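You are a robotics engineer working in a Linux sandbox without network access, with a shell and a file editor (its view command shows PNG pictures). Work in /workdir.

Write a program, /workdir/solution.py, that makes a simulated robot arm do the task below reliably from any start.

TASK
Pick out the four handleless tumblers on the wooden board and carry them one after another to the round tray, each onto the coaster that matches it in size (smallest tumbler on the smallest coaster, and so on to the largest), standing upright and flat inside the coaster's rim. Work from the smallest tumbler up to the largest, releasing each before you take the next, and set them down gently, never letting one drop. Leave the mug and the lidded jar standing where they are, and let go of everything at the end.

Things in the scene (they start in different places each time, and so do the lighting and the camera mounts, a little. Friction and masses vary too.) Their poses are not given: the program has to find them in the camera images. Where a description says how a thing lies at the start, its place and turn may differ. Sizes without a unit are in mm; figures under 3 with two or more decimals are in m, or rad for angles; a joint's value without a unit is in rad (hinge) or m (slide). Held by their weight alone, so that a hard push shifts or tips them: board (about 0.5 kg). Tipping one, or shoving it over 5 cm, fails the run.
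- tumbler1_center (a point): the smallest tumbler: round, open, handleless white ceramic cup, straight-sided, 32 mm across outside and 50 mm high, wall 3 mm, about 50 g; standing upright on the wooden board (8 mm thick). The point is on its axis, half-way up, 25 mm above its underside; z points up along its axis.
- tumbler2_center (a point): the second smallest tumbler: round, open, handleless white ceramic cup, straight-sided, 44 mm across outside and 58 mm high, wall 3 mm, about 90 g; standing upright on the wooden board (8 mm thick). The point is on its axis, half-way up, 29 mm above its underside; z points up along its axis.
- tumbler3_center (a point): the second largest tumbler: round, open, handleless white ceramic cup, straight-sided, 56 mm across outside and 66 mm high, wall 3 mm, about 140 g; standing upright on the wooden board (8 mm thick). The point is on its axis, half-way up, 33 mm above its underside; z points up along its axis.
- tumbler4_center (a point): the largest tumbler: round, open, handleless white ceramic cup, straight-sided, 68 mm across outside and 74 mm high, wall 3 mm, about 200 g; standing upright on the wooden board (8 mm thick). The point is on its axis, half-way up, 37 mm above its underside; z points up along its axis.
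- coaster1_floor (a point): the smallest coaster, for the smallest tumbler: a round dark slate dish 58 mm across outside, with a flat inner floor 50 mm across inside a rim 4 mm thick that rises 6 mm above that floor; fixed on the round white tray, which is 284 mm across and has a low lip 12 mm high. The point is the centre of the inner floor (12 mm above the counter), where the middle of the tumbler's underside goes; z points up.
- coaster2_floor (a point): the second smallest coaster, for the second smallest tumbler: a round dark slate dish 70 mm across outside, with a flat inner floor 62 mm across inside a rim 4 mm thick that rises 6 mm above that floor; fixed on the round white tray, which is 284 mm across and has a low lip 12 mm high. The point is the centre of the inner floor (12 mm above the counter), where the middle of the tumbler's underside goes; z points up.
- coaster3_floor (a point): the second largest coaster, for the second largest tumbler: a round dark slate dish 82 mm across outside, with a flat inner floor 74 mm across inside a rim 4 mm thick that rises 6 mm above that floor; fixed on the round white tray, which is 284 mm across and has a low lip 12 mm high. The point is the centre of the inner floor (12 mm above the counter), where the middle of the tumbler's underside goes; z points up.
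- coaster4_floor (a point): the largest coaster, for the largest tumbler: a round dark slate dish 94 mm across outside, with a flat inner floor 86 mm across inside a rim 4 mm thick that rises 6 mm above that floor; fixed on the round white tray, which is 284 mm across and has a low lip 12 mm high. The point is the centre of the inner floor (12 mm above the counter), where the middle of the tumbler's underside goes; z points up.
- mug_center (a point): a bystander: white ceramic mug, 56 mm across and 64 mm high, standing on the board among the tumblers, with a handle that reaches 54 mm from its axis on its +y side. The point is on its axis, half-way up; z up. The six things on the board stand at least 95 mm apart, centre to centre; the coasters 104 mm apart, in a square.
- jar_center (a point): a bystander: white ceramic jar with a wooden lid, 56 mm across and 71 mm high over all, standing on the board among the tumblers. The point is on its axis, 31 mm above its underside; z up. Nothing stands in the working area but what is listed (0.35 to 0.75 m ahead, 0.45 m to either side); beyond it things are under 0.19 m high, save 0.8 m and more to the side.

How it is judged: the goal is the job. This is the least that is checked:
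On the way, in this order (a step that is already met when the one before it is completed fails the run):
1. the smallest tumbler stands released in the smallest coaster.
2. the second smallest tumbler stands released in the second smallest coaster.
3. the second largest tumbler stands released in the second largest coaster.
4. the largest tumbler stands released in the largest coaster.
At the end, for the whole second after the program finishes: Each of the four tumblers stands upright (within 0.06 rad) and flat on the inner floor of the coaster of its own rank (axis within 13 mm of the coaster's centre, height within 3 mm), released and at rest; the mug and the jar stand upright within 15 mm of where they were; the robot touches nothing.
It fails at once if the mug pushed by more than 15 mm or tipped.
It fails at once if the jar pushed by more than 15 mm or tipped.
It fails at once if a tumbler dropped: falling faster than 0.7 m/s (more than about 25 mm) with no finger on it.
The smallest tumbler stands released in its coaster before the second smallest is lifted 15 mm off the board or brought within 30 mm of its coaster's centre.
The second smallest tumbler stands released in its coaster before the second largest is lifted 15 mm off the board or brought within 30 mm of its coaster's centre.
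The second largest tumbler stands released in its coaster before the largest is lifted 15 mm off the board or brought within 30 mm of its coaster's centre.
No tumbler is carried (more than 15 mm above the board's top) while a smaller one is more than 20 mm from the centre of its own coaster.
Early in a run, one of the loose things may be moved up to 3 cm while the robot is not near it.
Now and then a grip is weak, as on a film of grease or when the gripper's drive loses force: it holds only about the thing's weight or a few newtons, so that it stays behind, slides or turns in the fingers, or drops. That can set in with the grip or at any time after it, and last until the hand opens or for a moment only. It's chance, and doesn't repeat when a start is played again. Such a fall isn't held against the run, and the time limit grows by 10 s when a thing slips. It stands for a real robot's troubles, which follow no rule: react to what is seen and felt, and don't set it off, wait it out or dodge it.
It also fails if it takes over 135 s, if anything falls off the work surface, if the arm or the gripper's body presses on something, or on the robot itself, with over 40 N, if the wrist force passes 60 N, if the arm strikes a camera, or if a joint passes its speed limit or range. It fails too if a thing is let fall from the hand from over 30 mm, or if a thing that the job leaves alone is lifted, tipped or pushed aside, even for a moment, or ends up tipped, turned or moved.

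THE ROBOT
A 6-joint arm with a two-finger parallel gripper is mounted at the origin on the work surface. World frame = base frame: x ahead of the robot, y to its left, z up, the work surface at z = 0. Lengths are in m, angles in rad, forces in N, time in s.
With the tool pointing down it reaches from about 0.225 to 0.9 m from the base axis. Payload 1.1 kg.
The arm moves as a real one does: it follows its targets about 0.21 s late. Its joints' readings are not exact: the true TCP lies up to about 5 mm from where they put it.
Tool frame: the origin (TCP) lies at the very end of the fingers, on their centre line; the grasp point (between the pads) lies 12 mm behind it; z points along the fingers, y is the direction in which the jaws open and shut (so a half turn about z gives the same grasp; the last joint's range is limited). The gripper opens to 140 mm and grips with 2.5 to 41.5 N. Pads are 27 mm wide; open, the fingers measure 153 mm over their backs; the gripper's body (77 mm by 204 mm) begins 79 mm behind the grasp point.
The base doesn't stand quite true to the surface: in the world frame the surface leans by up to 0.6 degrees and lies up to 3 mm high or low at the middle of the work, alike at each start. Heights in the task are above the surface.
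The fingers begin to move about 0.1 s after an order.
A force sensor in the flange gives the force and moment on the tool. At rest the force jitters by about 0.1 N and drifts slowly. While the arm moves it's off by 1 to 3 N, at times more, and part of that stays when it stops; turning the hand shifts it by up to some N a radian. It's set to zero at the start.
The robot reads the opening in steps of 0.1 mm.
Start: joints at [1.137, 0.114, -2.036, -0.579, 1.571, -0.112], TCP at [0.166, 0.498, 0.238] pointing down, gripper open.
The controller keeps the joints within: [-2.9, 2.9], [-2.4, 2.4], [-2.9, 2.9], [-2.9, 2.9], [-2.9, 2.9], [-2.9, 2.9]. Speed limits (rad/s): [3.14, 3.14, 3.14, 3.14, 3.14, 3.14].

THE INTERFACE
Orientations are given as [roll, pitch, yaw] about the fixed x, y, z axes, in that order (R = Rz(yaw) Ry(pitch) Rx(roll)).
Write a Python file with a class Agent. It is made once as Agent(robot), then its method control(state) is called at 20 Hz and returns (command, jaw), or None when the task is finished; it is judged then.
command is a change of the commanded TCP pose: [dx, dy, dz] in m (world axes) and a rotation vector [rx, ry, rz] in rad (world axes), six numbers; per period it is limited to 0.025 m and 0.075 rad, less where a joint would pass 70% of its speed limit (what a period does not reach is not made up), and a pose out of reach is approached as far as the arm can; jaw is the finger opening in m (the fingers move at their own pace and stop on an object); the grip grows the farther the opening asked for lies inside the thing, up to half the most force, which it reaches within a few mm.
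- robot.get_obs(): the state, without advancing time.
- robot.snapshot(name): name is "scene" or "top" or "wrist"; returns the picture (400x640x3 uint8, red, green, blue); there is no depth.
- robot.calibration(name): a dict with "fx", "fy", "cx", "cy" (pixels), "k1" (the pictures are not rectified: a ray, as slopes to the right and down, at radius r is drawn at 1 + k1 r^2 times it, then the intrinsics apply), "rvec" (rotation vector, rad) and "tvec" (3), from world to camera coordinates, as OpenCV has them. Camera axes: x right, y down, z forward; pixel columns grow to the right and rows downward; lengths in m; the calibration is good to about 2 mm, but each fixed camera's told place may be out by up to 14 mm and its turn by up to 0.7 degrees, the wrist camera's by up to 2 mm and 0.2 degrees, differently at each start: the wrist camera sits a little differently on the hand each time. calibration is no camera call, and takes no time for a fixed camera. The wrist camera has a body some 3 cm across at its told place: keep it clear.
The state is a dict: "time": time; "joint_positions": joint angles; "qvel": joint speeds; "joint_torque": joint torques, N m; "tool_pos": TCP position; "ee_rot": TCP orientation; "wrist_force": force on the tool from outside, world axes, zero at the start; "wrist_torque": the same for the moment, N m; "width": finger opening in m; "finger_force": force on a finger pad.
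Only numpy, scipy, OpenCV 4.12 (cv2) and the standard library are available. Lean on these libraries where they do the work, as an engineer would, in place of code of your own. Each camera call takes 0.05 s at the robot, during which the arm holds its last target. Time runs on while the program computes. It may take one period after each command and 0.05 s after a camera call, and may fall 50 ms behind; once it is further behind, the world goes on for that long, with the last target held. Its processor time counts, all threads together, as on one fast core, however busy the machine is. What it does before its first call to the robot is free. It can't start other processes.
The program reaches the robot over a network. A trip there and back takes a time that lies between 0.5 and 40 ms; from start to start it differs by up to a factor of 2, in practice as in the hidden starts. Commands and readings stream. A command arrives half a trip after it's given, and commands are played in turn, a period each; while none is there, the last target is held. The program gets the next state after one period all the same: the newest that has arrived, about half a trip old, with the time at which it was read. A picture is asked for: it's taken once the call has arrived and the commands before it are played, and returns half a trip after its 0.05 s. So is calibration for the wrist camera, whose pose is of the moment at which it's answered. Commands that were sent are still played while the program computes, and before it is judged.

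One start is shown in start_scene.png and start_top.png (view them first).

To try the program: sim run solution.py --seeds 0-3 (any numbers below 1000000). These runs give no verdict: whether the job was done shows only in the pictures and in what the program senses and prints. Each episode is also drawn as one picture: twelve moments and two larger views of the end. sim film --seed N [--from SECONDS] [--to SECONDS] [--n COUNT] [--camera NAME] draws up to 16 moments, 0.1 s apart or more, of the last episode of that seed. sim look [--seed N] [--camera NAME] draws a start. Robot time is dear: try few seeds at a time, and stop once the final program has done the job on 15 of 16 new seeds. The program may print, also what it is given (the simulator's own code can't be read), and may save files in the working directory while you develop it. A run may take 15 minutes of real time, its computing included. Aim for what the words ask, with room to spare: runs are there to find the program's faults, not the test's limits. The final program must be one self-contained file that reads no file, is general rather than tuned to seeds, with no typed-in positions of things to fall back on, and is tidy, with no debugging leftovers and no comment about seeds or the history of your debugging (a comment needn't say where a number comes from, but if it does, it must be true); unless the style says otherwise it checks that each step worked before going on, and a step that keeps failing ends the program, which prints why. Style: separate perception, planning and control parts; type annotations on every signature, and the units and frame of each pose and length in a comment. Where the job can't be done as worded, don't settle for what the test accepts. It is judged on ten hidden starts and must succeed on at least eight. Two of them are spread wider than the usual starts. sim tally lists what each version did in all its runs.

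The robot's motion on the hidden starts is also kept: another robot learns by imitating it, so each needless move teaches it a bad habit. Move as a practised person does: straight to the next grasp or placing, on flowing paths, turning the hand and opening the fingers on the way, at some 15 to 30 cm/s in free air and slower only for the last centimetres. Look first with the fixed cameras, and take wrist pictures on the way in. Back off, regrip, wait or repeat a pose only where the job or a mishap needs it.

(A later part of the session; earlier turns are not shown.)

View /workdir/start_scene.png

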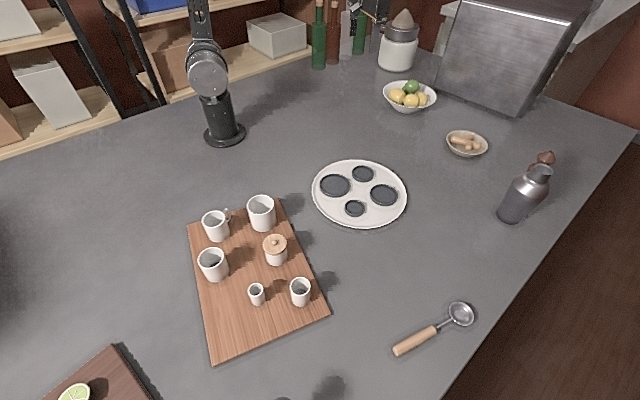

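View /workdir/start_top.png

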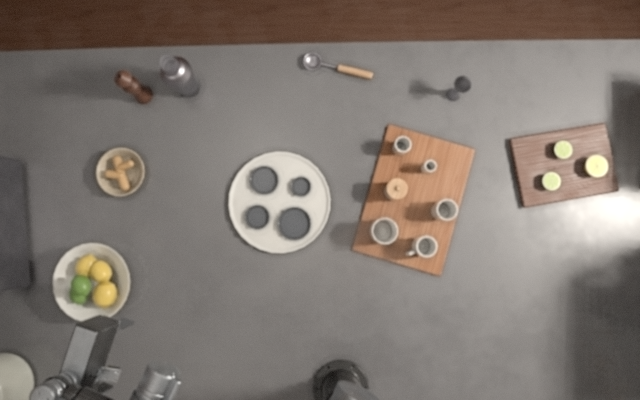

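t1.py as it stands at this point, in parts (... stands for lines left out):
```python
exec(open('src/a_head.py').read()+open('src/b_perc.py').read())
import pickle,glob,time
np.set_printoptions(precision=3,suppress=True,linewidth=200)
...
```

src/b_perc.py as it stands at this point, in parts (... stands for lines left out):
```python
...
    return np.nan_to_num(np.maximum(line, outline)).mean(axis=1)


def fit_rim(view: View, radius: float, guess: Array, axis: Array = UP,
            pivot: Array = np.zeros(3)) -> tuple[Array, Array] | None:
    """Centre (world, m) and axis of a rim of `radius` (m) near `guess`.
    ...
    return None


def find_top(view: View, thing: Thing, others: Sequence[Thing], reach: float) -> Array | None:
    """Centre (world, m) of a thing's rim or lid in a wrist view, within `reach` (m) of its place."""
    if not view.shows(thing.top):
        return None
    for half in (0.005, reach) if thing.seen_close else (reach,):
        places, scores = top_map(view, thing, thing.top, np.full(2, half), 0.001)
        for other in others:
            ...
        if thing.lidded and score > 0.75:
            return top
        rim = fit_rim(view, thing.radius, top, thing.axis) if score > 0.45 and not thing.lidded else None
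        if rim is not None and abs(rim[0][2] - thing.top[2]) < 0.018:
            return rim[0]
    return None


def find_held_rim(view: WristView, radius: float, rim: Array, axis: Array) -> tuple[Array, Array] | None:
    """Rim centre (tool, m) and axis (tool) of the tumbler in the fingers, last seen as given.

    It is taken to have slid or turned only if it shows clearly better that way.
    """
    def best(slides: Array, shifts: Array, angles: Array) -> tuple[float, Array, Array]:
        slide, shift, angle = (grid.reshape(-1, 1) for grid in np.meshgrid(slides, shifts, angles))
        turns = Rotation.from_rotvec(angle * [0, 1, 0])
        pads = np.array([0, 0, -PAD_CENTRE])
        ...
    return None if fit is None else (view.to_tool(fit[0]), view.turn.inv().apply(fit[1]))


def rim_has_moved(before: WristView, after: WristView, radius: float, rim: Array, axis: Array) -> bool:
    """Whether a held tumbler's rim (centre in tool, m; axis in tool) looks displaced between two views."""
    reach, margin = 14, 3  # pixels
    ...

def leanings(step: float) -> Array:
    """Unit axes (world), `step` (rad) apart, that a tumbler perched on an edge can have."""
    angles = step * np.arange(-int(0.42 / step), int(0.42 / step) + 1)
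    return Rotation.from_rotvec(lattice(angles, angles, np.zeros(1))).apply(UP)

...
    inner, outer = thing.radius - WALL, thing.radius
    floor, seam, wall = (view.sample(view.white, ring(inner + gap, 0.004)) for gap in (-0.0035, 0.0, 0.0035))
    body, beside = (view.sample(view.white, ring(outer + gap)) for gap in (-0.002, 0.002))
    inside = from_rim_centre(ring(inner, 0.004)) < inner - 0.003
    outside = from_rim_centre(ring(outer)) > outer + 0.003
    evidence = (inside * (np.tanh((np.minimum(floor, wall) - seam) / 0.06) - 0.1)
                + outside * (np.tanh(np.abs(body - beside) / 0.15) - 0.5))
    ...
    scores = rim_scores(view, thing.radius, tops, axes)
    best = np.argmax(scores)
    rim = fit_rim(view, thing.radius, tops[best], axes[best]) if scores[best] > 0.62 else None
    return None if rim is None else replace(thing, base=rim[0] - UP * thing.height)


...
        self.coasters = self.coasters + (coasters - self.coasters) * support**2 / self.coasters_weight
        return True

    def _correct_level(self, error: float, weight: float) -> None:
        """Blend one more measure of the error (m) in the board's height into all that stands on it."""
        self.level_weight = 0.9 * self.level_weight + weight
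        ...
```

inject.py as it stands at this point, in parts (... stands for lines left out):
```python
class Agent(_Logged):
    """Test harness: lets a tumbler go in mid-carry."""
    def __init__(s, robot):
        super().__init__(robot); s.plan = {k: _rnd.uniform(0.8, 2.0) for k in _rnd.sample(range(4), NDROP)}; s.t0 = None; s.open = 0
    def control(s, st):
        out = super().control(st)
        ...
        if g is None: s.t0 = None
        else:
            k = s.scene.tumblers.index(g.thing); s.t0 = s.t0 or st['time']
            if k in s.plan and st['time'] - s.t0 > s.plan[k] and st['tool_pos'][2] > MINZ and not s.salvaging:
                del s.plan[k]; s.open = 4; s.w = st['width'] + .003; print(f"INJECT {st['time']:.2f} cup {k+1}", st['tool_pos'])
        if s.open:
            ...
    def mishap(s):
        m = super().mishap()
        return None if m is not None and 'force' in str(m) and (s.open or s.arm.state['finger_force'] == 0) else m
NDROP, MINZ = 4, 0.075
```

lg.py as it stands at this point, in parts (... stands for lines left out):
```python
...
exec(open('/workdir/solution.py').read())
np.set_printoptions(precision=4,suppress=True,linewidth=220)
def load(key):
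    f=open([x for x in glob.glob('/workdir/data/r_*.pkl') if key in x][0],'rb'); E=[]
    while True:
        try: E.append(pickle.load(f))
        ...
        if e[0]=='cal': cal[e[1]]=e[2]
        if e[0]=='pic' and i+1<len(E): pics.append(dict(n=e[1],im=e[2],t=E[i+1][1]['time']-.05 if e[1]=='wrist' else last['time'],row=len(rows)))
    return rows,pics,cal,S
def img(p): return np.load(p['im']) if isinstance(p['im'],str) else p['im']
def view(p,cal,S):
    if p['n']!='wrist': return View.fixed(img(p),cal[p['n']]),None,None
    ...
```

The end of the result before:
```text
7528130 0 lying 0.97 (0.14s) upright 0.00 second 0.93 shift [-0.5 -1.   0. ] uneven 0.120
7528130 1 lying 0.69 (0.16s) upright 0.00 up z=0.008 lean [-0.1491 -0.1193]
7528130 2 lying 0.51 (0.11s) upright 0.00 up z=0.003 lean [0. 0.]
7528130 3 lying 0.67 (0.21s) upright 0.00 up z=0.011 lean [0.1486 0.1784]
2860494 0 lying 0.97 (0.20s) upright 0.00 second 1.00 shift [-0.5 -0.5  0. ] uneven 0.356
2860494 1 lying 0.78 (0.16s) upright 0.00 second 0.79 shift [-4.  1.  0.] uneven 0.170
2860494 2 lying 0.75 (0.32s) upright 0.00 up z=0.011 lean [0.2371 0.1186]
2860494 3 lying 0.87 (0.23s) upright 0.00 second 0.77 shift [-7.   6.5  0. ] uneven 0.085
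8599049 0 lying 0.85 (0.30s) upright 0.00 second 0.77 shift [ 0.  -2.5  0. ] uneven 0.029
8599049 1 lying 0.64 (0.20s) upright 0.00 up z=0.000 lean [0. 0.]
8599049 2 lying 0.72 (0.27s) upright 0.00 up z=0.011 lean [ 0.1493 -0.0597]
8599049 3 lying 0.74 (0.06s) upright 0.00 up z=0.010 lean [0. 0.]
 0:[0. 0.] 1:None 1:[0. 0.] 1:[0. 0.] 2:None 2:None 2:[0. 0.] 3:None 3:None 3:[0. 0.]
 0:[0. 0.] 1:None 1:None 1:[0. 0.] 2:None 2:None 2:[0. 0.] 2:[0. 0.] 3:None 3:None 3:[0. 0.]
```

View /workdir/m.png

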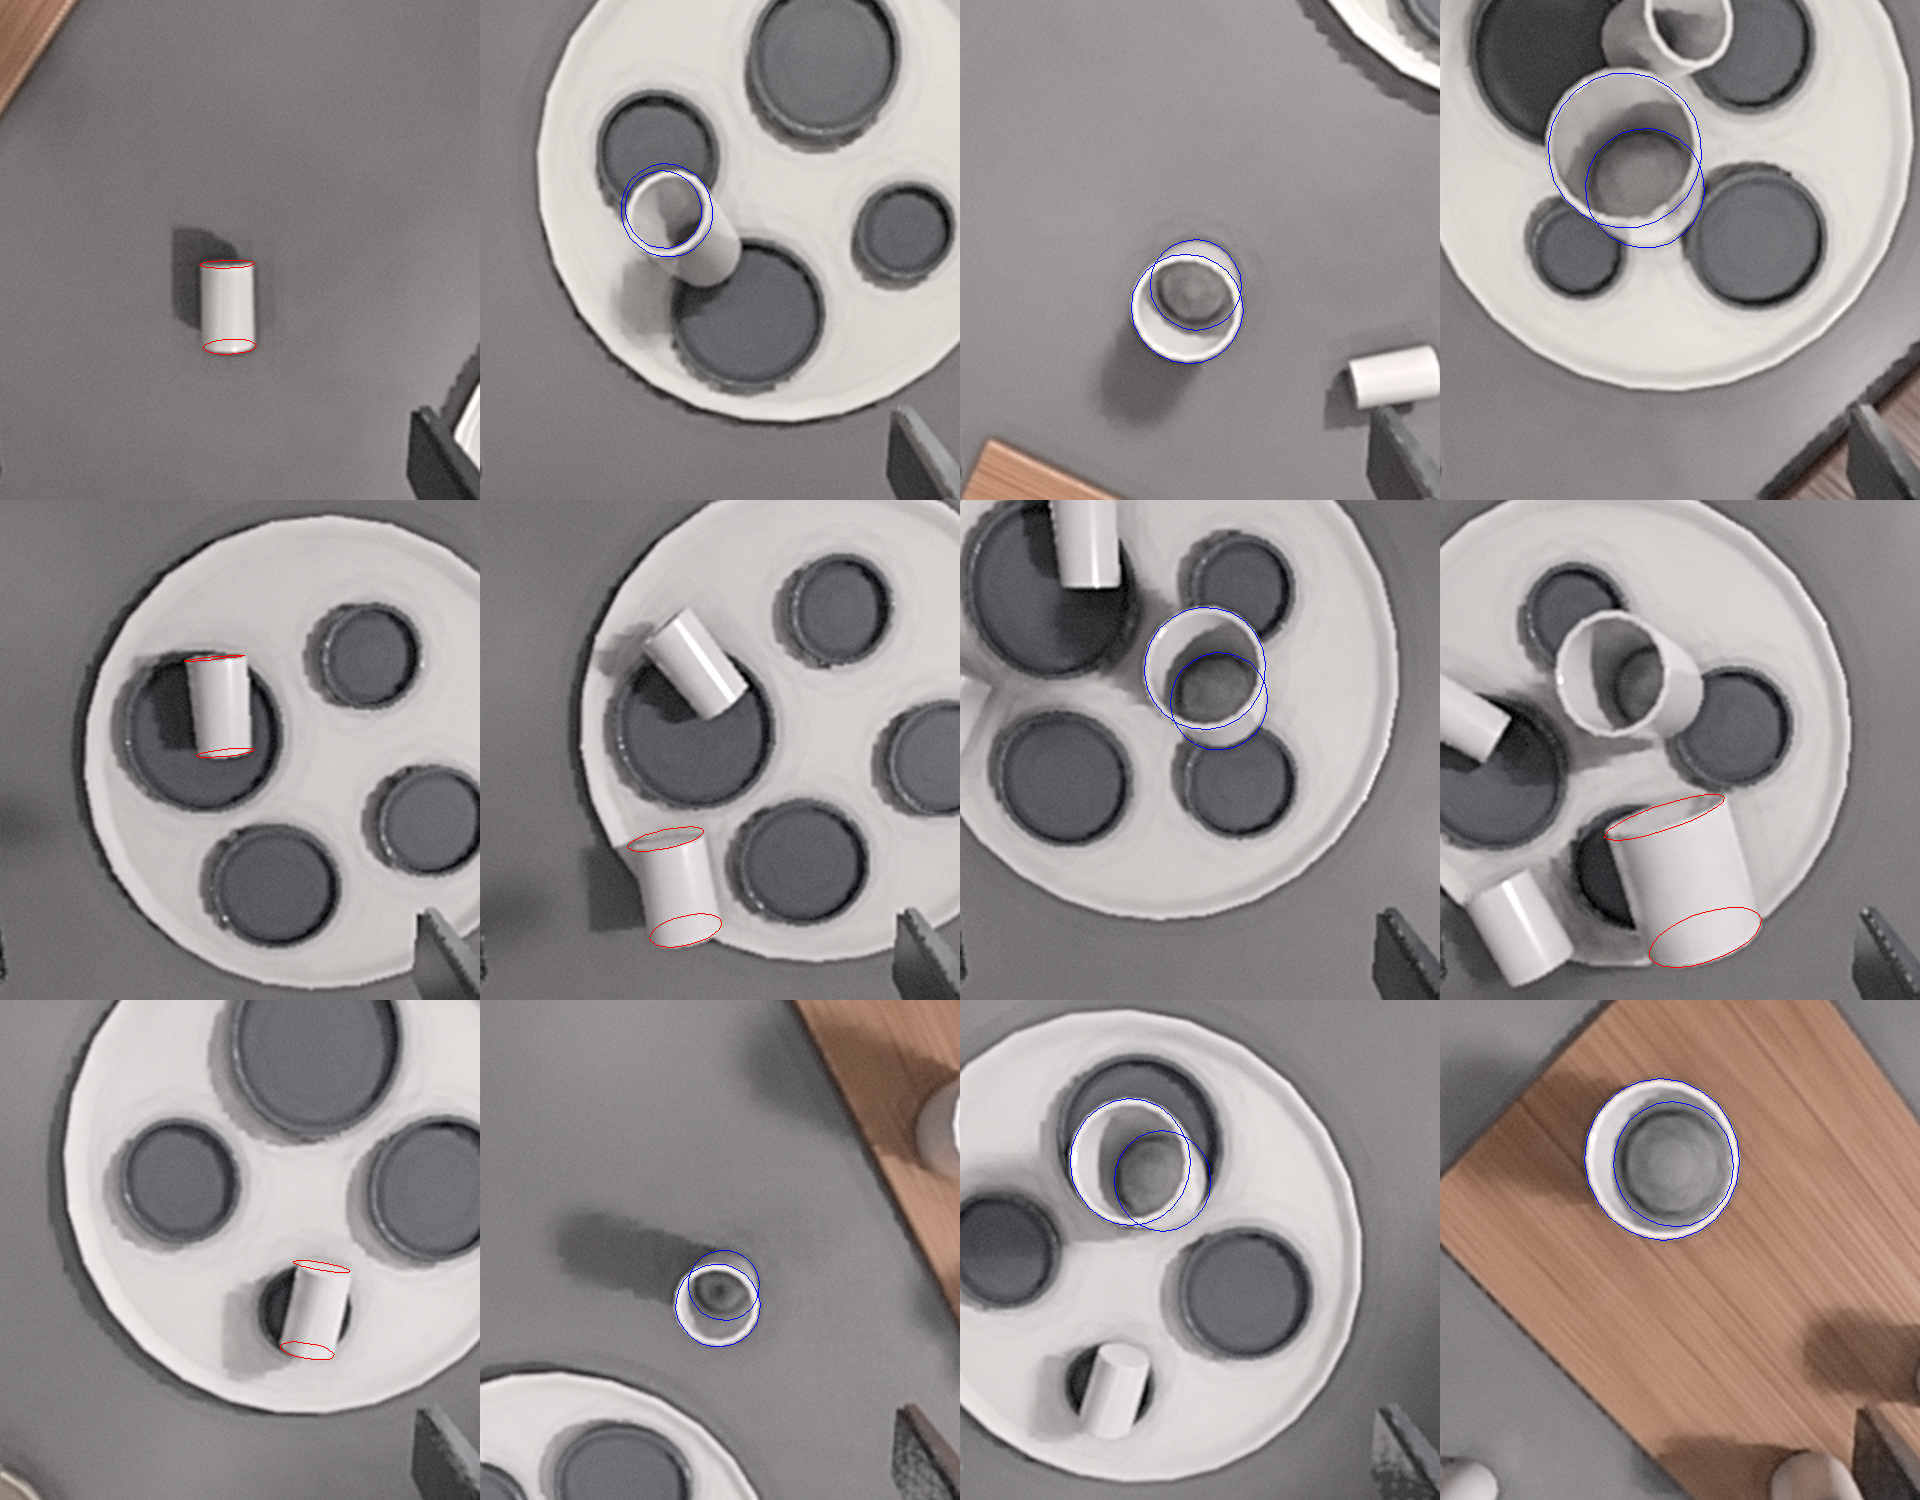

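```bash
cd /workdir; python3 - <<'E'
s=open('src/b_perc.py').read()
s=s.replace("< inner - 0.003\n","< inner - 0.006\n").replace("int(0.42 / step)","int(0.46 / step)")
i=s.index('    for half in (0.005, reach)'); j=s.index('def find_held_rim')
s=s[:i]+'''    tries = [(0.005, 0.5), (reach, 0.45), (0.005, 0.3)] if thing.seen_close else [(reach, 0.45)]
    for half, needed in tries:  # a rim half in shade will do only where it is expected
        places, scores = top_map(view, thing, thing.top, np.full(2, half), 0.001)
        for other in others:
            scores[span(places, other.top) < thing.radius + other.radius - 0.01] = 0
        top, score = best_place(places, scores)
        if thing.lidded and score > 0.75:
            return top
        rim = fit_rim(view, thing.radius, top, thing.axis) if score > needed and not thing.lidded else None
        if rim is not None and abs(rim[0][2] - thing.top[2]) < 0.018:
            return rim[0]
    return None


'''+s[j:]
s=s.replace('''"""Rim centre (tool, m) and axis (tool) of the tumbler in the fingers, last seen as given.

    It is taken to have slid or turned only if it shows clearly better that way.
    """
    def best(slides: Array, shifts: Array, angles: Array) -> tuple[float, Array, Array]:
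        slide, shift, angle = (grid.reshape(-1, 1) for grid in np.meshgrid(slides, shifts, angles))''','@@')
i=s.index('@@'); j=s.index('def rim_has_moved')
s=s[:i]+'''"""Rim centre (tool, m) and axis (tool) of a tumbler that has slid or turned between the pads
    since it was last seen as given."""
    changes = lattice(np.arange(-0.015, 0.004 - rim[2], 0.0015), np.linspace(-0.002, 0.002, 3),
                      0.09 * np.arange(-8, 9))  # slide (m), shift across the pads (m), turn (rad)
    turns, pads = Rotation.from_rotvec(changes[:, 2:] * [0, 1, 0]), np.array([0, 0, -PAD_CENTRE])
    rims = view.to_world(pads + turns.apply(rim - pads + changes[:, :1] * [0, 0, 1] + changes[:, 1:2] * [1, 0, 0]))
    axes = view.turn.apply(turns.apply(axis))
    scores = rim_scores(view, radius, rims, axes) + 0.06 * (changes[:, 2] == 0) + 0.02 * (changes[:, 1] == 0)
    best = np.argmax(scores)
    fit = fit_rim(view, radius, rims[best], axes[best]) if scores[best] > 0.45 else None
    return None if fit is None else (view.to_tool(fit), view.turn.inv().apply(axes[best]))


'''+s[j:]
# the axis is no longer fitted
i=s.index('def fit_rim'); j=s.index('def find_top')
s=s[:i]+'''def fit_rim(view: View, radius: float, guess: Array, axis: Array) -> Array | None:
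    """Centre (world, m) of a rim of `radius` (m) about the given axis, near `guess`.

    If nearly all of it shows, its size also tells its distance; otherwise it is taken to lie in
    the guessed plane.
    """
    out, crest = spokes_about(axis, 64), radius - WALL / 2
    points, found = trace(view, view.white, guess + crest * out, out, 0.003, order=2)
    if found.sum() < 24:
        return None
    rays = points[found] - view.eye
    crest -= 0.2 * np.linalg.norm(view.eye - guess) / view.matrix[0, 0]  # the white inside draws it 0.2 px in
    directions = np.array([out[0], out[16], axis])

    def misses(change: Array) -> Array:
        eye = view.eye - guess - change @ directions[:len(change)]
        return np.linalg.norm(eye - rays * ((eye @ axis) / (rays @ axis))[:, None], axis=1) - crest

    for unknowns, needed in ((3, 48), (2, 24)):
        fit = optimize.least_squares(misses, np.zeros(unknowns), loss="cauchy", f_scale=0.0004,
                                     x_scale=0.001, max_nfev=12)
        if np.sum(np.abs(fit.fun) < 0.0008) >= needed:
            return guess + fit.x @ directions[:unknowns]
    return None


'''+s[j:]
s=s.replace("abs(rim[0][2] - thing.top[2])","abs(rim[2] - thing.top[2])").replace("            return rim[0]\n","            return rim\n").replace("base=rim[0] - UP","base=rim - UP")
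open('src/b_perc.py','w').write(s)

s=open('src/c_plan.py').read()
s=s.replace('''    thing: Thing
    rim: Array  # centre of its rim, tool, m
    axis: Array  # unit vector from its underside to its rim, tool
''','''    thing: Thing
    rim: Array  # centre of its rim, tool, m
    axis: Array  # unit vector from its underside to its rim, tool
    picture: WristView | None = None  # of it sitting like this
''')
s=s.replace('''    return np.array(discs)
''','''    discs += [(*WRIST_CAMERA, 0.025), (0.0, 0.0, -WRIST_LENGTH, 0.05)]
    return np.array(discs)
''')
s=s.replace('''    rows = [(*each.base[:2], each.base[2] + each.height + above, each.radius + side, -1.0) for each in things]
''','''    rows = []
    for each in things:
        if each.lying:
            rows.append((*each.middle + UP * (each.radius + above), np.hypot(each.radius, each.height / 2) + side, -1.0))
        else:
            rows.append((*each.middle[:2], each.base[2] + each.height + above, each.radius + side, -1.0))
''')
s=s.replace("return thing.base + UP * max(0.016, thing.height / 2 - PAD_CENTRE)","return thing.middle + UP * max(0.016 - thing.height / 2, -PAD_CENTRE)")
s=s.replace("hand_discs(grasp_opening(thing))[:18]","hand_discs(grasp_opening(thing))")
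s=s.replace("        cost += np.maximum(np.abs(yaws - np.arctan2(point[1], point[0])) - WRIST_RANGE, 0)","        cost += np.maximum(np.abs(yaws - bearing(point)) - WRIST_RANGE, 0)")
s=s.replace('''def lift(''','''def bearing(points: Array) -> float | Array:
    """World heading (rad) of world points from the robot's base."""
    return np.arctan2(points[..., 1], points[..., 0])


def lift(''')
s=s.replace("BASE_KEEP_OUT =","SWING = np.pi / 4  # rad, the hand's tilt to either side when it stands a tumbler up\nBASE_KEEP_OUT =")
i=s.index('def free_spots')
s=s[:i]+'''def is_free(scene: Scene, thing: Thing, spots: Array, room: float) -> Array:
    """Whether the board or counter is flat and empty for `room` (m) around world points (m)."""
    obstacles = obstacles_around(scene, thing)
    return np.all(span(spots[:, None], obstacles) > obstacles[:, 3] + room, axis=1) & (scene.flat_around(spots) > room)


def free_spots(scene: Scene, thing: Thing, room: float, step: float) -> Array:
    """Places on the floor (world, m) of the working area, `step` (m) apart, that are free."""
    spots = lattice(np.arange(0.35, 0.75, step), np.arange(-0.45, 0.45, step), np.zeros(1))
    spots = spots[is_free(scene, thing, spots, room)]
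    return spots + UP * scene.floor_height(spots)[:, None]


def along_axis(thing: Thing, near: float) -> float:
    """The hand's heading (rad) along a lying tumbler's axis that is closest to `near` (rad)."""
    return near + wrap(2 * (thing.yaw - near)) / 2


def lying_grasp(thing: Thing, yaw: float, tilt: float) -> Array:
    """The hand pose with the pads about a lying tumbler's middle and the tips off the floor."""
    pose = np.append(thing.middle, [yaw, tilt])
    pose[:3] += orientation(pose).apply([0, 0, PAD_CENTRE])
    pose[2] = max(pose[2], thing.middle[2] - thing.radius + 0.005 + PAD_HALF_WIDTH * abs(np.sin(tilt)))
    return pose


def can_swing(scene: Scene, thing: Thing, spots: Array, yaw: float) -> Array:
    """Whether the hand, at heading `yaw` (rad), has room and reach to stand a tumbler up at each
    of the places on the floor (world, m)."""
    fits = np.abs(yaw - bearing(spots)) < 0.6 * np.pi
    discs, obstacles = hand_discs(grasp_opening(thing)), obstacles_around(scene, thing)
    for tilt in (-SWING, 0.0, SWING):
        poses = np.column_stack([spots + UP * 0.012, np.tile([yaw, tilt], (len(spots), 1))])
        fits &= clearances(poses, discs, obstacles).min(axis=1) > 0.005
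        wrists = poses[:, :3] + orientation(poses).apply([0, 0, -WRIST_LENGTH])
        fits &= np.abs(np.linalg.norm(wrists[:, :2], axis=1) - 0.57) < 0.2
        fits &= np.all(np.abs(wrists[:, :2] - WORK_CENTRE) < [0.23, 0.47], axis=1)
    return fits


def swing_room(thing: Thing) -> float:
    """Radius (m) of the flat floor needed to stand a lying tumbler up."""
    return thing.height / 2 + 0.018


def choose_swing_place(scene: Scene, thing: Thing, present: float) -> tuple[Array, float]:
    """The nearest place on the floor (world, m) and heading (rad) for standing a tumbler up."""
    spots, options = free_spots(scene, thing, swing_room(thing) + 0.01, 0.02), []
    for yaw in np.radians(np.arange(-135, 136, 15)) if len(spots) else []:
        fits = can_swing(scene, thing, spots, yaw - 0.12) & can_swing(scene, thing, spots, yaw + 0.12)
        options += [(span(spot, thing.middle) + 0.1 * abs(yaw - present), spot, yaw) for spot in spots[fits]]
    if not options:
        raise Failure("there is no room to stand a fallen tumbler up")
    return min(options, key=lambda option: option[0])[1:]


def choose_lying_grasp(scene: Scene, thing: Thing) -> tuple[Array, float]:
    """The hand pose from straight above, and the opening (m), with most room beside a lying tumbler."""
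    pose = lying_grasp(thing, along_axis(thing, bearing(thing.middle)), 0.0)
    shifts = np.array([0.0, -0.1, 0.1, -0.22, 0.22]) * thing.height
    poses = pose + np.outer(shifts, np.append(thing.axis, [0, 0]))
    for opening in (grasp_opening(thing), 2 * thing.radius + FINGER_GAP):
        room = clearances(poses, hand_discs(opening), obstacles_around(scene, thing)).min(axis=1)
        if room.max() > 0.003 - MARGIN:
            return poses[np.argmax(np.minimum(room, 0))], opening
    raise Failure("a fallen tumbler lies too close to something else to be gripped")


'''
s=s.replace("side: float = 0.012, above: float = 0.012","side: float = MARGIN, above: float = MARGIN").replace("FINGER_GAP =","MARGIN = 0.012  # m, kept from other things\nFINGER_GAP =")
open('src/c_plan.py','w').write(s)
s=open('src/a_head.py').read()
s=s.replace("UP = np","WRIST_CAMERA = (0.084, 0.023, -0.173)  # tool, m, near enough for keeping it clear\nWRIST_LENGTH = 0.235  # m from the finger tips back to the wrist's centre\nUP = np")
open('src/a_head.py','w').write(s)

s=open('src/d_ctrl.py').read()
s=s.replace("SLIP = 0.002  # m, by which a held rim must shift in the picture to count as slipping\n","")
s=s.replace("ATTEMPTS = 5","ATTEMPTS = 6")
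i=s.index('    def deliver(self')
s=s[:i]+'''    def deliver(self, rank: int) -> Steps:
        """Get one tumbler into its coaster, starting over after a mishap."""
        arm, scene, motion = self.arm, self.scene, self.motion
        for attempt in range(ATTEMPTS):
            try:
                if attempt:
                    yield from self.recover(rank)
                if not scene.in_coaster(rank):
                    yield from self.pick(rank)
                    seated = yield from self.carry(rank)
                else:
                    seated = False
                yield from self.withdraw(rank, seated)
                return
            except Mishap as mishap:
                self.report(f"tumbler {rank + 1}: {mishap}")
                motion.halt()
                if np.linalg.norm(arm.push) > BUMP_FORCE:
                    motion.rest_at(arm.tips + UP * 0.004)
        raise Failure(f"tumbler {rank + 1} was not placed in {ATTEMPTS} attempts")

    # ---- Moves ------------------------------------------------------------------------

    def move_to_height(self, height: float, speed: float = SPEED) -> Stroke:
        """Bend the motion's end up or down to `height` (world, m)."""
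        return self.motion.begin(Stroke(lift(height - self.motion.goal[2]), speed=speed))

    def steer(self, goal: Array, speed: float = 0.12) -> None:
        """Bend the motion's end sideways to a hand pose, leaving its height as it is."""
        change = (goal - self.motion.goal) * [1, 1, 0, 1, 1]
        if np.linalg.norm(change) > 0.0005:
            self.motion.begin(Stroke(change, speed=speed))

    def cross_over(self, goal: Array, height: float) -> Steps:
        """Rise to `height` (world, m), if lower, and move across to above a hand pose."""
        if self.motion.goal[2] < height:
            self.move_to_height(height)
        yield from self.arm.wait(self.motion.remaining - 0.15)
        self.steer(goal, SPEED)
        yield from self.arm.wait(self.motion.remaining)

    def creep_down(self, lowest: float, watch_below: float = -np.inf) -> Steps:
        """Creep down to `lowest` (world, m) or until something is felt; returns whether it was.

        A weak grip feels nothing and lets the tumbler ride up, so below `watch_below` (world, m)
        the camera looks out for that.
        """
        arm, motion = self.arm, self.motion
        self.careless = True
        self.move_to_height(min(lowest, motion.goal[2]), TOUCH_SPEED)
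        end = motion.clock + motion.remaining + 0.3
        while arm.push[2] < TOUCH_FORCE and motion.clock < end:
            if arm.look_due and arm.tips[2] < watch_below:
                _, slip = yield from self.watch_grip()
                if slip is not None and slip < 0:
                    break
            yield
        motion.rest_at(np.append(motion.pose[:2], arm.tips[2] - 0.0015))
        return bool(arm.push[2] >= TOUCH_FORCE)

    def lower_to(self, height: float, beyond: float) -> Steps:
        """Go down to `height` (world, m) and up to `beyond` (m) further, the last of it by feel."""
        self.move_to_height(min(height + 0.012, self.motion.goal[2]), 0.15)
        yield from self.arm.wait(self.motion.remaining - 0.1)
        return (yield from self.creep_down(height - beyond))

    # ---- Gripping ---------------------------------------------------------------------

    def pick(self, rank: int) -> Steps:
        """Reach for a standing tumbler, looking on the way, and grip it."""
        arm, motion, scene = self.arm, self.motion, self.scene
        thing = scene.tumblers[rank]
        yaw = choose_yaw(scene, thing, scene.coasters[rank], motion.goal[3])

        def goal() -> Array:
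            return level_pose(grasp_point(thing), yaw)

        def obstacles() -> Array:
            straddled = [each for each in scene.things if each is thing or span(each.base, arm.tips) < each.radius]
            return np.vstack([obstacles_around(scene, thing), posts(straddled, side=0.004, above=0.008)])

        sighted = span(motion.goal, goal()) < 0.006 and np.allclose(motion.goal[3:], goal()[3:], atol=0.1)
        if sighted:
            self.steer(goal())
        else:
            transit, height = plan_route(motion.goal, goal(), hand_discs(grasp_opening(thing)), obstacles(),
                                         thing.top[2] + 0.025, loaded=False)
            self.move_to_height(max(height, motion.goal[2]))
            while not may_overlap(motion, transit, hand_discs(arm.jaw), obstacles()):
                yield
            motion.begin(transit)
            yield from arm.wait(0.2)
        arm.jaw = grasp_opening(thing)

        descent, misses = None, 0
        while descent is None or motion.clock < descent.end:
            if arm.look_due and span(arm.tips, thing.base) < 0.25 and arm.tips[2] > thing.top[2] + 0.005:
                view = yield from arm.wrist_view()
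                view.hide_hand()
                found = scene.track_things(view, scene.things[rank:])
                if not scene.coasters_seen_close and view.shows(scene.coasters.mean(axis=0)):
                    scene.track_coasters(view)
                sighted &= thing is scene.tumblers[rank]
                thing = scene.tumblers[rank]
                sighted |= thing in found and span(view.tips, thing.base) < 0.18
                misses += not sighted and motion.remaining == 0
                if misses > 1:
                    raise Mishap("it is not where it was seen")
                if descent is None:
                    yaw = choose_yaw(scene, thing, scene.coasters[rank], yaw)
                elif span(motion.goal, goal()) > 0.005:
                    motion.halt([descent])
                    descent = None
                self.steer(goal())
            if descent is None and sighted:
                stroke = Stroke(lift(goal()[2] - motion.goal[2]), speed=0.22)
                if may_overlap(motion, stroke, hand_discs(arm.jaw), obstacles()):
                    descent = motion.begin(stroke)
            yield
        yield from self.close_on(thing)
        self.careless = False

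    def close_on(self, thing: Thing) -> Steps:
        """Close the fingers as the hand arrives, and check by width and force that they hold."""
        arm = self.arm
        yield from arm.wait(0.4, lambda: np.linalg.norm(arm.tips - self.motion.goal[:3]) < 0.006)
        arm.jaw = 2 * thing.radius - SQUEEZE
        firm = yield from arm.wait(0.7, lambda: arm.state["finger_force"] > FIRM_GRIP
                                   and abs(arm.state["width"] - 2 * thing.radius) < 0.005)
        if not firm:
            raise Mishap("the grip is not firm")
        rim, axis = orientation(self.motion.goal).inv().apply([thing.top - arm.tips, thing.axis]) * [1, 0, 1]
        self.grip = Grip(thing, rim, axis / np.linalg.norm(axis))

    def learn_grip(self) -> Steps:
        """Take the picture that later ones are compared with, and place the rim exactly by it."""
        view = yield from self.arm.wrist_view()
        grip = self.grip
        grip.picture, held = view, grip.held_at(view.tips, view.turn)
        top, _ = best_place(*top_map(view, held, held.top, np.full(2, 0.0035), 0.0007))
        rim = fit_rim(view, held.radius, top, held.axis)
        if rim is not None:
            grip.rim = view.to_tool(view.onto_level(rim, held.top[2]))

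    def watch_grip(self) -> Generator[None, None, tuple[WristView, float | None]]:
        """See how the tumbler sits in the fingers.  Returns the view, the hand and tumbler blanked
        out, and how far (m) it has slid towards the tips if it has moved since the last look."""
        view = yield from self.arm.wrist_view()
        grip, slip = self.grip, None
        if rim_has_moved(grip.picture, view, grip.thing.radius, grip.rim, grip.axis):
            at_the_tips = grip.rim * [1, 1, 0], grip.axis
            rim, grip.axis = find_held_rim(view, grip.thing.radius, grip.rim, grip.axis) or at_the_tips
            slip, grip.rim, grip.picture = rim[2] - grip.rim[2], rim, view
        view.hide_hand()
        view.hide_thing(grip.held_at(view.tips, view.turn))
        return view, slip

    def end_grip(self) -> None:
        """Note that the tumbler leaves the fingers where it now is."""
        self.scene.come_to_rest(self.grip.thing, self.grip.held_at(self.arm.tips, self.arm.turn))
        self.grip = None

    def let_go(self) -> Steps:
        arm, thing = self.arm, self.grip.thing
        self.end_grip()
        arm.jaw = grasp_opening(thing)
        if not (yield from arm.wait(0.6, lambda: arm.state["width"] > 2 * thing.radius + 0.002)):
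            raise Mishap("the fingers do not open")

    # ---- Carrying ---------------------------------------------------------------------

    def carry(self, rank: int) -> Steps:
        """Lift the gripped tumbler, see that it comes along, and stand it in its coaster.
        Returns whether it was felt to land at the height of the coaster's floor."""
        arm, scene = self.arm, self.scene
        start = arm.tips
        transit = self.rise_for(scene.coasters[rank])
        yield from self.learn_grip()
        yield from arm.wait(0.6, lambda: arm.tips[2] > start[2] + 0.0015)
        _, slip = yield from self.watch_grip()
        if slip is not None:
            raise Mishap("it does not come along")
        felt = yield from self.convey(transit, lambda: scene.coasters[rank], rank)
        error = self.grip.held_at(arm.tips, arm.turn).base[2] - scene.coasters[rank, 2]
        seated = felt and abs(error) < 0.0035
        if seated:
            scene.feel_coasters(error)
        yield from self.let_go()
        return seated

    def rise_for(self, spot: Array) -> Stroke:
        """Start to lift the gripped tumbler for its way to `spot` (world, m); returns the stroke across."""
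        grip, start = self.grip, self.motion.goal
        goal = grip.pose_over(spot, start[3])
        floor = max(goal[2], grip.pose_over(self.scene.board[0], start[3])[2])
        transit, height = plan_route(start, goal, grip.discs(), obstacles_around(self.scene, grip.thing),
                                     floor + CARRY_HEIGHT, loaded=True)
        self.move_to_height(max(height, start[2]))
        return transit

    def convey(self, transit: Stroke, spot: Callable[[], Array], rank: int | None) -> Steps:
        """Move the gripped tumbler to `spot` (world, m) and lower it until it stands, looking on
        the way at the grip and at the coaster of the given rank.  Returns whether it was felt to stand."""
        arm, motion, scene, grip = self.arm, self.motion, self.scene, self.grip

        def goal() -> Array:
            return grip.pose_over(spot(), motion.goal[3])

        def clear(stroke: Stroke) -> bool:
            obstacles = np.vstack([obstacles_around(scene, grip.thing), coaster_walls(scene)])
            return may_overlap(motion, stroke, grip.discs(), obstacles)

        while not clear(transit):
            yield
        motion.begin(transit)
        descent, sighted, sliding = None, rank is None or scene.coasters_felt, False
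        while descent is None or motion.clock < descent.end - 0.15:
            if arm.look_due or sliding:
                view, slip = yield from self.watch_grip()
                if slip is not None:
                    if not self.careless and (sliding or slip > 0.008 or not grip.secure):
                        raise Mishap("it slides in the fingers")
                    if descent is not None:
                        motion.halt([descent])
                        descent = None
                sliding = slip is not None and not self.careless
                if rank is not None and span(arm.tips, spot()) < 0.2:
                    for other in scene.tumblers[:rank]:
                        view.hide_thing(other)
                    sighted |= scene.track_coasters(view)
                self.steer(goal())
            if descent is None:
                drop = goal()[2] - motion.goal[2]
                stroke, glide = Stroke(lift(drop + 0.005), speed=0.16), Stroke(lift(drop + CARRY_HEIGHT), speed=0.15)
                if (sighted or motion.remaining == 0) and clear(stroke):
                    descent = motion.begin(stroke if drop < -0.005 else Stroke(lift(0.0)))
                elif glide.change[2] < -0.01 and clear(glide):
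                    motion.begin(glide)
            elif arm.push[2] > 2 * TOUCH_FORCE:
                break
            yield
        return (yield from self.creep_down(spot()[2] + 0.008, watch_below=goal()[2] - 0.003))

    def withdraw(self, rank: int, seated: bool) -> Steps:
        """Lift the open hand off a tumbler, checking on the way that it stands in its coaster.
        If it was felt to be `seated` there, it is enough that the picture says nothing against it."""
        thing = self.scene.tumblers[rank]
        self.move_to_height(max(self.motion.goal[2], thing.top[2] + 0.035))
        if not seated:
            yield from self.arm.wait(self.motion.remaining)
        seen = yield from self.look_down_at(thing, tries=1 if seated else 3, may_lean=not seated)
        if not ((seen or seated) and self.scene.in_coaster(rank)):
            raise Mishap("it is not seen standing in its coaster")

    def look_down_at(self, thing: Thing, tries: int, may_lean: bool) -> Steps:
        """Measure a tumbler that should be standing under the hand; returns whether it is."""
        for _ in range(tries):
            yield from self.arm.wait(0.15)
            view = yield from self.arm.wrist_view()
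            top = find_top(view, thing, self.scene.others(thing), 0.02)
            if top is not None:
                thing.base, thing.axis = view.onto_level(top, thing.top[2]) - UP * thing.height, UP
                if may_lean:
                    leaning = fit_lean(view, thing)
                    thing.base, thing.axis = leaning.base, leaning.axis
                return True
        return False

    # ---- After a mishap ---------------------------------------------------------------

    def recover(self, rank: int) -> Steps:
        """End up with open fingers and the tumbler standing at a known place."""
        arm, scene, thing = self.arm, self.scene, self.scene.tumblers[rank]
        if self.grip is not None:
            yield from self.salvage(rank)
        arm.jaw = grasp_opening(thing)
        uneven = scene.flat_around(thing.base) < thing.radius
        if thing.lying or not (yield from self.look_down_at(thing, tries=1, may_lean=uneven)):
            yield from self.search(thing)
        if thing.lying:
            yield from self.stand_up(thing)

    def salvage(self, rank: int) -> Steps:
        """Stand a badly held tumbler on the nearest free spot, or in its coaster if that is near."""
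        scene, motion, grip = self.scene, self.motion, self.grip
        self.careless = True
        below = grip.held_at(motion.goal[:3], orientation(motion.goal)).base
        if grip.picture is None:  # not yet lifted, or on its side: it goes straight down
            yield from self.creep_down(scene.floor_height(below) + 0.008)
        else:
            spots = np.vstack([free_spots(scene, grip.thing, grip.thing.radius + 0.008, 0.01), grip.thing.base])
            spot = spots[np.argmin(span(spots, below))]
            to_coaster = span(below, scene.coasters[rank]) < span(below, spot) + 0.06
            spot = scene.coasters[rank] if to_coaster else spot
            transit = Stroke(np.zeros(5)) if span(below, spot) < 0.012 else self.rise_for(spot)
            yield from self.convey(transit, lambda: scene.coasters[rank] if to_coaster else spot,
                                   rank if to_coaster else None)
        yield from self.let_go()

    def search(self, thing: Thing) -> Steps:
        """Find a stray tumbler from above, looking further afield if need be, once it lies still."""
        arm, scene, motion = self.arm, self.scene, self.motion
        for height, reach, turn in ((0.15, 0.15, 0.0), (0.25, 0.3, 0.0), (0.22, 0.3, np.pi / 2)):
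            yaw = motion.goal[3] - turn * np.sign(motion.goal[3] - bearing(thing.middle))
            over = thing.middle - 0.03 * heading(yaw)
            over[:2] *= max(1.0, BASE_KEEP_OUT / np.linalg.norm(over[:2]))
            yield from self.cross_over(level_pose(over, yaw), height)
            arm.jaw, last = MAX_OPENING, None
            yield from arm.wait(0.4)
            for _ in range(8):
                view = yield from arm.wrist_view()
                view.hide_hand()
                scene.track_things(view, [each for each in scene.others(thing) if scene.within_board(each.base) > 0])
                for other in scene.others(thing):
                    view.hide_thing(other)
                found = scene.find_loose(view, thing, reach)
                if found is None:
                    break
                thing.base, thing.axis, thing.seen_close = found.base, found.axis, True
                if last is not None and span(last, thing.middle) < 0.003:
                    return
                last, reach = thing.middle, 0.06
                yield from arm.wait(0.15)
        raise Failure("a tumbler is nowhere to be seen, standing or lying")

    def stand_up(self, thing: Thing) -> Steps:
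        """Grip a lying tumbler aslant from its open end and swing it upright."""
        arm, scene, motion = self.arm, self.scene, self.motion
        yaw = along_axis(thing, bearing(thing.middle))
        spot = (thing.middle - UP * thing.radius)[None]
        if not (is_free(scene, thing, spot, swing_room(thing)) & can_swing(scene, thing, spot, yaw))[0]:
            yaw = yield from self.move_lying(thing)

        arm.jaw = grasp_opening(thing)
        yield from self.cross_over(lying_grasp(thing, yaw, -SWING), thing.middle[2] + 0.06)
        self.move_to_height(thing.middle[2] + 0.06)
        yield from arm.settle()
        view = yield from arm.wrist_view()
        view.hide_hand()
        axis = heading(yaw)
        seen, score = fit_lying(view, replace(thing, base=thing.middle - axis * thing.height / 2, axis=axis))
        if score < 0.55:
            raise Mishap("it does not lie where it was seen")
        open_ahead = end_unevenness(view, seen) > 0.16
        thing.base, thing.axis = (seen.base, seen.axis) if open_ahead else (seen.top, -seen.axis)
        grasp = lying_grasp(thing, along_axis(thing, yaw), -SWING if open_ahead else SWING)
        yield from self.grip_lying(thing, grasp)

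        standing = self.grip.pose_over(thing.middle - UP * thing.radius, grasp[3])
        yield from self.cross_over(standing, standing[2] + 0.035)
        yield from self.lower_to(standing[2], beyond=0.005)
        yield from self.let_go()
        yield from self.cross_over(level_pose(thing.base, grasp[3]), thing.top[2] + 0.04)
        if not (yield from self.look_down_at(thing, tries=2, may_lean=False)):
            raise Mishap("it does not stand after being turned up")

    def grip_lying(self, thing: Thing, grasp: Array) -> Steps:
        """Come down on a lying tumbler to the given hand pose, by feel, and grip it."""
        yield from self.cross_over(grasp, self.motion.goal[2])
        if (yield from self.lower_to(grasp[2], beyond=0.0)):
            self.move_to_height(self.arm.tips[2] + 0.002)
        yield from self.close_on(thing)

    def move_lying(self, thing: Thing) -> Steps:
        """Lay a lying tumbler where there is room to stand it up; returns the hand's heading (rad)."""
        scene = self.scene
        grasp, self.arm.jaw = choose_lying_grasp(scene, thing)
        spot, yaw = choose_swing_place(scene, thing, grasp[3])
        yield from self.grip_lying(thing, grasp)
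        goal = level_pose(spot + UP * thing.radius, yaw)
        goal[:3] -= orientation(goal).apply(self.grip.rim - self.grip.axis * thing.height / 2)
        reach = np.hypot(thing.radius + 0.02, 0.75 * thing.height)
        body = np.array([[0.0, 0.0, thing.radius, reach]])
        transit, height = plan_route(grasp, goal, body, obstacles_around(scene, thing),
                                     max(grasp[2], goal[2]) + 0.035, loaded=False, bowed=False)
        yield from self.cross_over(goal, height)
        yield from self.lower_to(goal[2], beyond=0.008)
        yield from self.let_go()
        return yaw
'''
s=s.replace("self.salvaging = False  # the held tumbler is already being put down, whatever its grip","self.careless = True").replace("not self.salvaging","not self.careless")
s=s.replace("self.careless = True\n        self.bumped","self.careless = True  # the held tumbler is on its way down, so that a weak grip changes nothing\n        self.bumped")
s=s.replace("careless","committed")
s=s.replace('''        reach = np.hypot(thing.radius + 0.02, 0.75 * thing.height)
        body = np.array([[0.0, 0.0, thing.radius, reach]])
        transit, height = plan_route(grasp, goal, body, obstacles_around(scene, thing),
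                                     max(grasp[2], goal[2]) + 0.035, loaded=False, bowed=False)
        yield from self.cross_over(goal, height)
''','''        body = np.array([[0.0, 0.0, thing.radius, np.hypot(thing.radius + 0.01, 0.75 * thing.height)]])
        height = passing_height(np.linspace(grasp, goal, 30), body, obstacles_around(scene, thing))
        yield from self.cross_over(goal, max(height, grasp[2] + 0.035, goal[2] + 0.035))
''')
open('src/d_ctrl.py','w').write(s)

s=open('src/c_plan.py').read()
i=s.index('    def rest_at'); j=s.index('    def forecast')
s=s[:i]+'''    def rest_at(self, tips: Array) -> None:
        """Stop at once with the tips at `tips` (world, m), which takes the load off a contact."""
        self.halt()
        self.origin = self.origin + np.append(tips - self.pose[:3], [0.0, 0.0])

'''+s[j:]
i=s.index('def plan_route'); j=s.index('def is_free')
s=s[:i]+'''def passing_height(poses: Array, discs: Array, obstacles: Array) -> float:
    """The tips' height (world, m) that clears, with room to round the corners, all that lies
    under a level path of hand poses."""
    sideways, upward = gaps(poses * [1, 1, 0, 1, 1], discs, obstacles)
    in_the_way = sideways < np.minimum(0, np.minimum(sideways[0], sideways[-1]) - 0.001)
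    return float(MARGIN - upward[in_the_way].min(initial=np.inf))


def plan_route(start: Array, goal: Array, discs: Array, obstacles: Array, lowest: float,
               loaded: bool) -> tuple[Stroke, float]:
    """The level stroke between two hand poses and the height (world, m) to make it at.

    A loaded hand swings a little wide where that spares it from passing over something.
    """
    change = (goal - start) * [1, 1, 0, 1, 1]
    length = max(np.linalg.norm(change[:2]), 1e-6)
    routes = []
    for swing in np.linspace(-0.24, 0.24, 13):
        stroke = Stroke(change, swing * np.array([-change[1], change[0], 0, 0, 0]))
        poses = start + stroke.along(np.linspace(0, 1, 30))
        height = max(lowest, passing_height(poses, discs, obstacles))
        cost = 3 * swing**2 * length + 10 * max(0.0, BASE_KEEP_OUT - np.linalg.norm(poses[:, :2], axis=1).min())
        if loaded:
            cost += 1.5 * height + 0.3 * np.mean(np.any(gaps(poses, discs[-1:], obstacles)[0] < 0, axis=(1, 2)))
        routes.append((cost, stroke, height))
    return min(routes, key=lambda route: route[0])[1:]


'''+s[j:]
open('src/c_plan.py','w').write(s)
s=open('src/b_perc.py').read()
s=s.replace('''    def _correct_level''','''    def feel_coasters(self, error: float) -> None:
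        """Take the error (m) in the coasters' height that a touch has shown."""
        self.coasters, self.coasters_felt = self.coasters + UP * error, True

    def _correct_level''')
open('src/b_perc.py','w').write(s)

s=open('devtail.py').read()
s+='''    def creep_down(s, lowest, watch_below=-np.inf):
        felt = yield from super().creep_down(lowest, watch_below)
        s.report(f"  creep felt={felt} err={1e3*(s.arm.tips[2]-watch_below-.003):.1f} above lowest={1e3*(s.arm.tips[2]-lowest):.1f}")
        return felt
    def watch_grip(s):
        v, slip = yield from super().watch_grip()
        if slip is not None: s.report(f"  slip {1e3*slip:.1f} rim {1e3*s.grip.rim} axis {s.grip.axis}")
        return v, slip
    def look_down_at(s, thing, tries, may_lean):
        ok = yield from super().look_down_at(thing, tries, may_lean)
        s.report(f"  look {ok} lean {thing.axis[:2]} off {(1e3*(thing.base-s.scene.coasters[s.scene.tumblers.index(thing)])).round(1)}")
        return ok
    def search(s, thing):
        yield from super().search(thing); s.report(f"  found {thing.middle} {thing.axis}")
    def move_lying(s, thing):
        y = yield from super().move_lying(thing); s.report(f"  moved to {thing.middle} {thing.axis}"); return y
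_eu = end_unevenness
def end_unevenness(v, t):
    r = _eu(v, t); print('  uneven', round(r, 3)); return r
_fl = find_lying
def find_lying(*a):
    r = _fl(*a); print('  lying score', round(r[1], 2)); return r
'''
open('devtail.py','w').write(s)
s=open('inject.py').read()
s=s.replace("s.salvaging","s.committed").replace("NDROP, MINZ = 4, 0.075","NDROP, MINZ = 4, 0.045").replace("uniform(0.8, 2.0)","uniform(0.6, 1.8)")
open('inject.py','w').write(s)
E
sh mk.sh; python3 t12.py | grep ' up '; mv data/r_* data/keep/; sed -i "s#/workdir/data/r_\*.pkl')#/workdir/data/r_*.pkl')+glob.glob('/workdir/data/keep/r_*.pkl')#; s#return np.load(p\['im'\]) if#return np.load(p['im'] if __import__('os').path.exists(p['im']) else p['im'].replace('data/','data/keep/')) if#" lg.py; sim run devdrop.py --seeds 7,9,13
```

```text
7528130 1 lying 0.69 (0.16s) upright 0.00 up z=0.017 lean [ 0.3957 -0.3957]
7528130 2 lying 0.51 (0.12s) upright 0.00 up z=0.003 lean [0. 0.]
7528130 3 lying 0.67 (0.23s) upright 0.00 up z=0.011 lean [0.1486 0.1784]
2860494 2 lying 0.75 (0.30s) upright 0.00 up z=0.011 lean [0.2371 0.1186]
8599049 1 lying 0.64 (0.20s) upright 0.00 up z=0.000 lean [0. 0.]
8599049 2 lying 0.72 (0.27s) upright 0.00 up z=0.011 lean [ 0.1493 -0.0597]
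8599049 3 lying 0.74 (0.06s) upright 0.00 up z=0.010 lean [0. 0.]
seed 7: ran (68.97 s, 0.79 s of it while the program computed)
  peaks (forces smoothed over 0.04 s; joint_speed as a share of its limit): {'wrist_N': 13.15, 'joint_speed': 0.3}
  printed:
    log /workdir/data/r_1799226156824640648.pkl
    INJECT 5.68 cup 1 [ 0.5134 -0.2744  0.0959]
      6.09 s    slip 34.5 rim [ 3.6993 -0.1685  0.2169] axis [-0.  0. -1.]
      6.09 s  tumbler 1: it slides in the fingers
      6.14 s  tumbler 1: it fell out of the fingers
      6.39 s    look False lean [0. 0.] off [  48.4 -362.3   -3.4]
      8.39 s    found [ 0.5062 -0.2338  0.0341] [0. 0. 1.]
     13.21 s    creep felt=True err=1.6 above lowest=12.8
     13.61 s    look True lean [0. 0.] off [2.3 0.7 0. ]
     13.61 s  tumbler 1 stands in its coaster
    INJECT 18.68 cup 2 [ 0.5155 -0.0791  0.1222]
     19.02 s    slip 39.5 rim [-0.5518 -1.1086 -0.    ] axis [ 0.  0. -1.]
     19.02 s  tumbler 2: it slides in the fingers
     19.12 s  tumbler 2: it fell out of the fingers
     19.38 s    look False lean [0. 0.] off [  37.1 -260.5   -8.3]
      lying score 0.95
      lying score 0.97
     21.08 s    found [0.4672 0.0709 0.0224] [-0.4871  0.8733  0.    ]
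     26.09 s    creep felt=False err=inf above lowest=0.9
     28.49 s    creep felt=True err=inf above lowest=8.2
     28.64 s    moved to [0.4704 0.0307 0.0224] [-0.5    0.866  0.   ]
      uneven 0.019
     35.24 s    creep felt=False err=inf above lowest=0.9
     39.44 s    creep felt=True err=inf above lowest=6.2
     41.74 s    look True lean [0. 0.] off [   0.4 -266.2   -8.3]
     45.36 s    creep felt=True err=1.4 above lowest=12.3
     45.76 s    look True lean [0. 0.] off [1.7 1.5 0. ]
     45.76 s  tumbler 2 stands in its coaster
    INJECT 50.42 cup 3 [ 0.6603 -0.184   0.0597]
     50.67 s  tumbler 3: the grip lost its force
     50.77 s    slip 46.1 rim [ 3.59   -1.8843  3.267 ] axis [-0.179  -0.     -0.9838]
     50.92 s  tumbler 3: it fell out of the fingers
     51.17 s    look True lean [0. 0.] off [ 112.5 -284.2   -9.2]
     55.23 s    creep felt=True err=0.6 above lowest=15.8
     55.63 s    look True lean [0. 0.] off [ 1.8  0.8 -0. ]
     55.63 s  tumbler 3 stands in its coaster
    INJECT 59.39 cup 4 [ 0.4343 -0.2222  0.1189]
     59.74 s    slip 47.1 rim [ 0.2154 -1.1796 -0.    ] axis [ 0.  0. -1.]
     59.74 s  tumbler 4: it slides in the fingers
     59.84 s  tumbler 4: it fell out of the fingers
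     60.09 s    look False lean [0. 0.] off [-125.5 -400.6   -9.5]
     61.45 s    found [ 0.4272 -0.126   0.0382] [0. 0. 1.]
     66.47 s    creep felt=True err=-0.8 above lowest=18.1
     66.87 s    look True lean [0. 0.] off [ 2.2  1.5 -0. ]
     66.87 s  tumbler 4 stands in its coaster
seed 9: ran (9.78 s, 0.26 s of it while the program computed)
  peaks (forces smoothed over 0.04 s; joint_speed as a share of its limit): {'wrist_N': 4.09, 'joint_speed': 0.23}
  printed:
    log /workdir/data/r_1799226156905148746.pkl
    INJECT 5.71 cup 1 [ 0.523  -0.14    0.1065]
      6.07 s    slip 31.1 rim [-1.3912 -0.1002 -0.    ] axis [ 0.  0. -1.]
      6.07 s  tumbler 1: it slides in the fingers
      6.17 s  tumbler 1: it fell out of the fingers
      6.42 s    look False lean [0. 0.] off [ -90.6 -226.5  -13.9]
      lying score 0.92
      lying score 0.92
      8.41 s    found [ 0.5892 -0.0493  0.022 ] [0.8829 0.4696 0.    ]
    Stopped: a fallen tumbler lies too close to something else to be gripped
seed 13: ran (48.29 s, 0.23 s of it while the program computed)
  peaks (forces smoothed over 0.04 s; joint_speed as a share of its limit): {'wrist_N': 12.19, 'joint_speed': 0.25}
  printed:
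    log /workdir/data/r_1799226157119865999.pkl
    INJECT 6.71 cup 1 [0.5231 0.0101 0.0571]
      7.11 s    slip 31.4 rim [-0.1737  0.1163 -0.    ] axis [ 0.  0. -1.]
      7.11 s  tumbler 1: it slides in the fingers
      7.16 s  tumbler 1: it fell out of the fingers
      7.41 s    look False lean [0. 0.] off [  46.2 -146.5   -6. ]
      9.36 s    found [0.5074 0.0608 0.0253] [ 0.     -0.179   0.9838]
     13.32 s    creep felt=True err=-0.3 above lowest=9.7
     13.73 s    look True lean [0. 0.] off [ 0.9  3.7 -0. ]
     13.73 s  tumbler 1 stands in its coaster
    INJECT 18.44 cup 2 [ 0.4429 -0.0532  0.0804]
     18.70 s  tumbler 2: the grip lost its force
     18.80 s    slip 39.2 rim [-0.5317  0.202  -0.    ] axis [ 0.  0. -1.]
     18.90 s    creep felt=True err=-1.4 above lowest=48.6
     19.40 s    look True lean [0. 0.] off [ -65.5 -245.4   -9.1]
     23.22 s    creep felt=True err=0.8 above lowest=11.6
     23.62 s    look True lean [0. 0.] off [ 2.1  0.9 -0. ]
     23.62 s  tumbler 2 stands in its coaster
    INJECT 28.78 cup 3 [ 0.4819 -0.0441  0.077 ]
     29.03 s  tumbler 3: the grip lost its force
     29.13 s    slip 42.8 rim [-10.2091   0.9852   0.0008] axis [ 0.5891 -0.     -0.808 ]
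     29.23 s    creep felt=True err=-20.2 above lowest=43.8
     29.68 s    look False lean [0. 0.] off [  -9.9 -137.   -10.3]
     31.84 s    found [0.446  0.0552 0.0327] [0. 0. 1.]
     35.30 s    creep felt=True err=0.7 above lowest=15.8
     35.70 s    look True lean [0. 0.] off [2.3 0.9 0. ]
     35.70 s  tumbler 3 stands in its coaster
    INJECT 39.62 cup 4 [ 0.5006 -0.0702  0.0646]
     39.98 s    slip 19.6 rim [ -1.9744   0.6333 -26.8674] axis [-0.179  -0.     -0.9838]
     39.98 s  tumbler 4: it slides in the fingers
     40.08 s  tumbler 4: it fell out of the fingers
     40.33 s    look False lean [0. 0.] off [ -16.2 -117.5  -11.3]
     42.08 s    found [0.5052 0.0241 0.0363] [0. 0. 1.]
     45.79 s    creep felt=True err=-0.6 above lowest=18.5
     46.19 s    look True lean [0. 0.] off [1.2 1.3 0. ]
     46.19 s  tumbler 4 stands in its coaster
seed 7 drawn, picture: /workdir/pics/film_30_7.png
seed 9 drawn, picture: /workdir/pics/film_30_9.png
seed 13 drawn, picture: /workdir/pics/film_30_13.png
3 run
```

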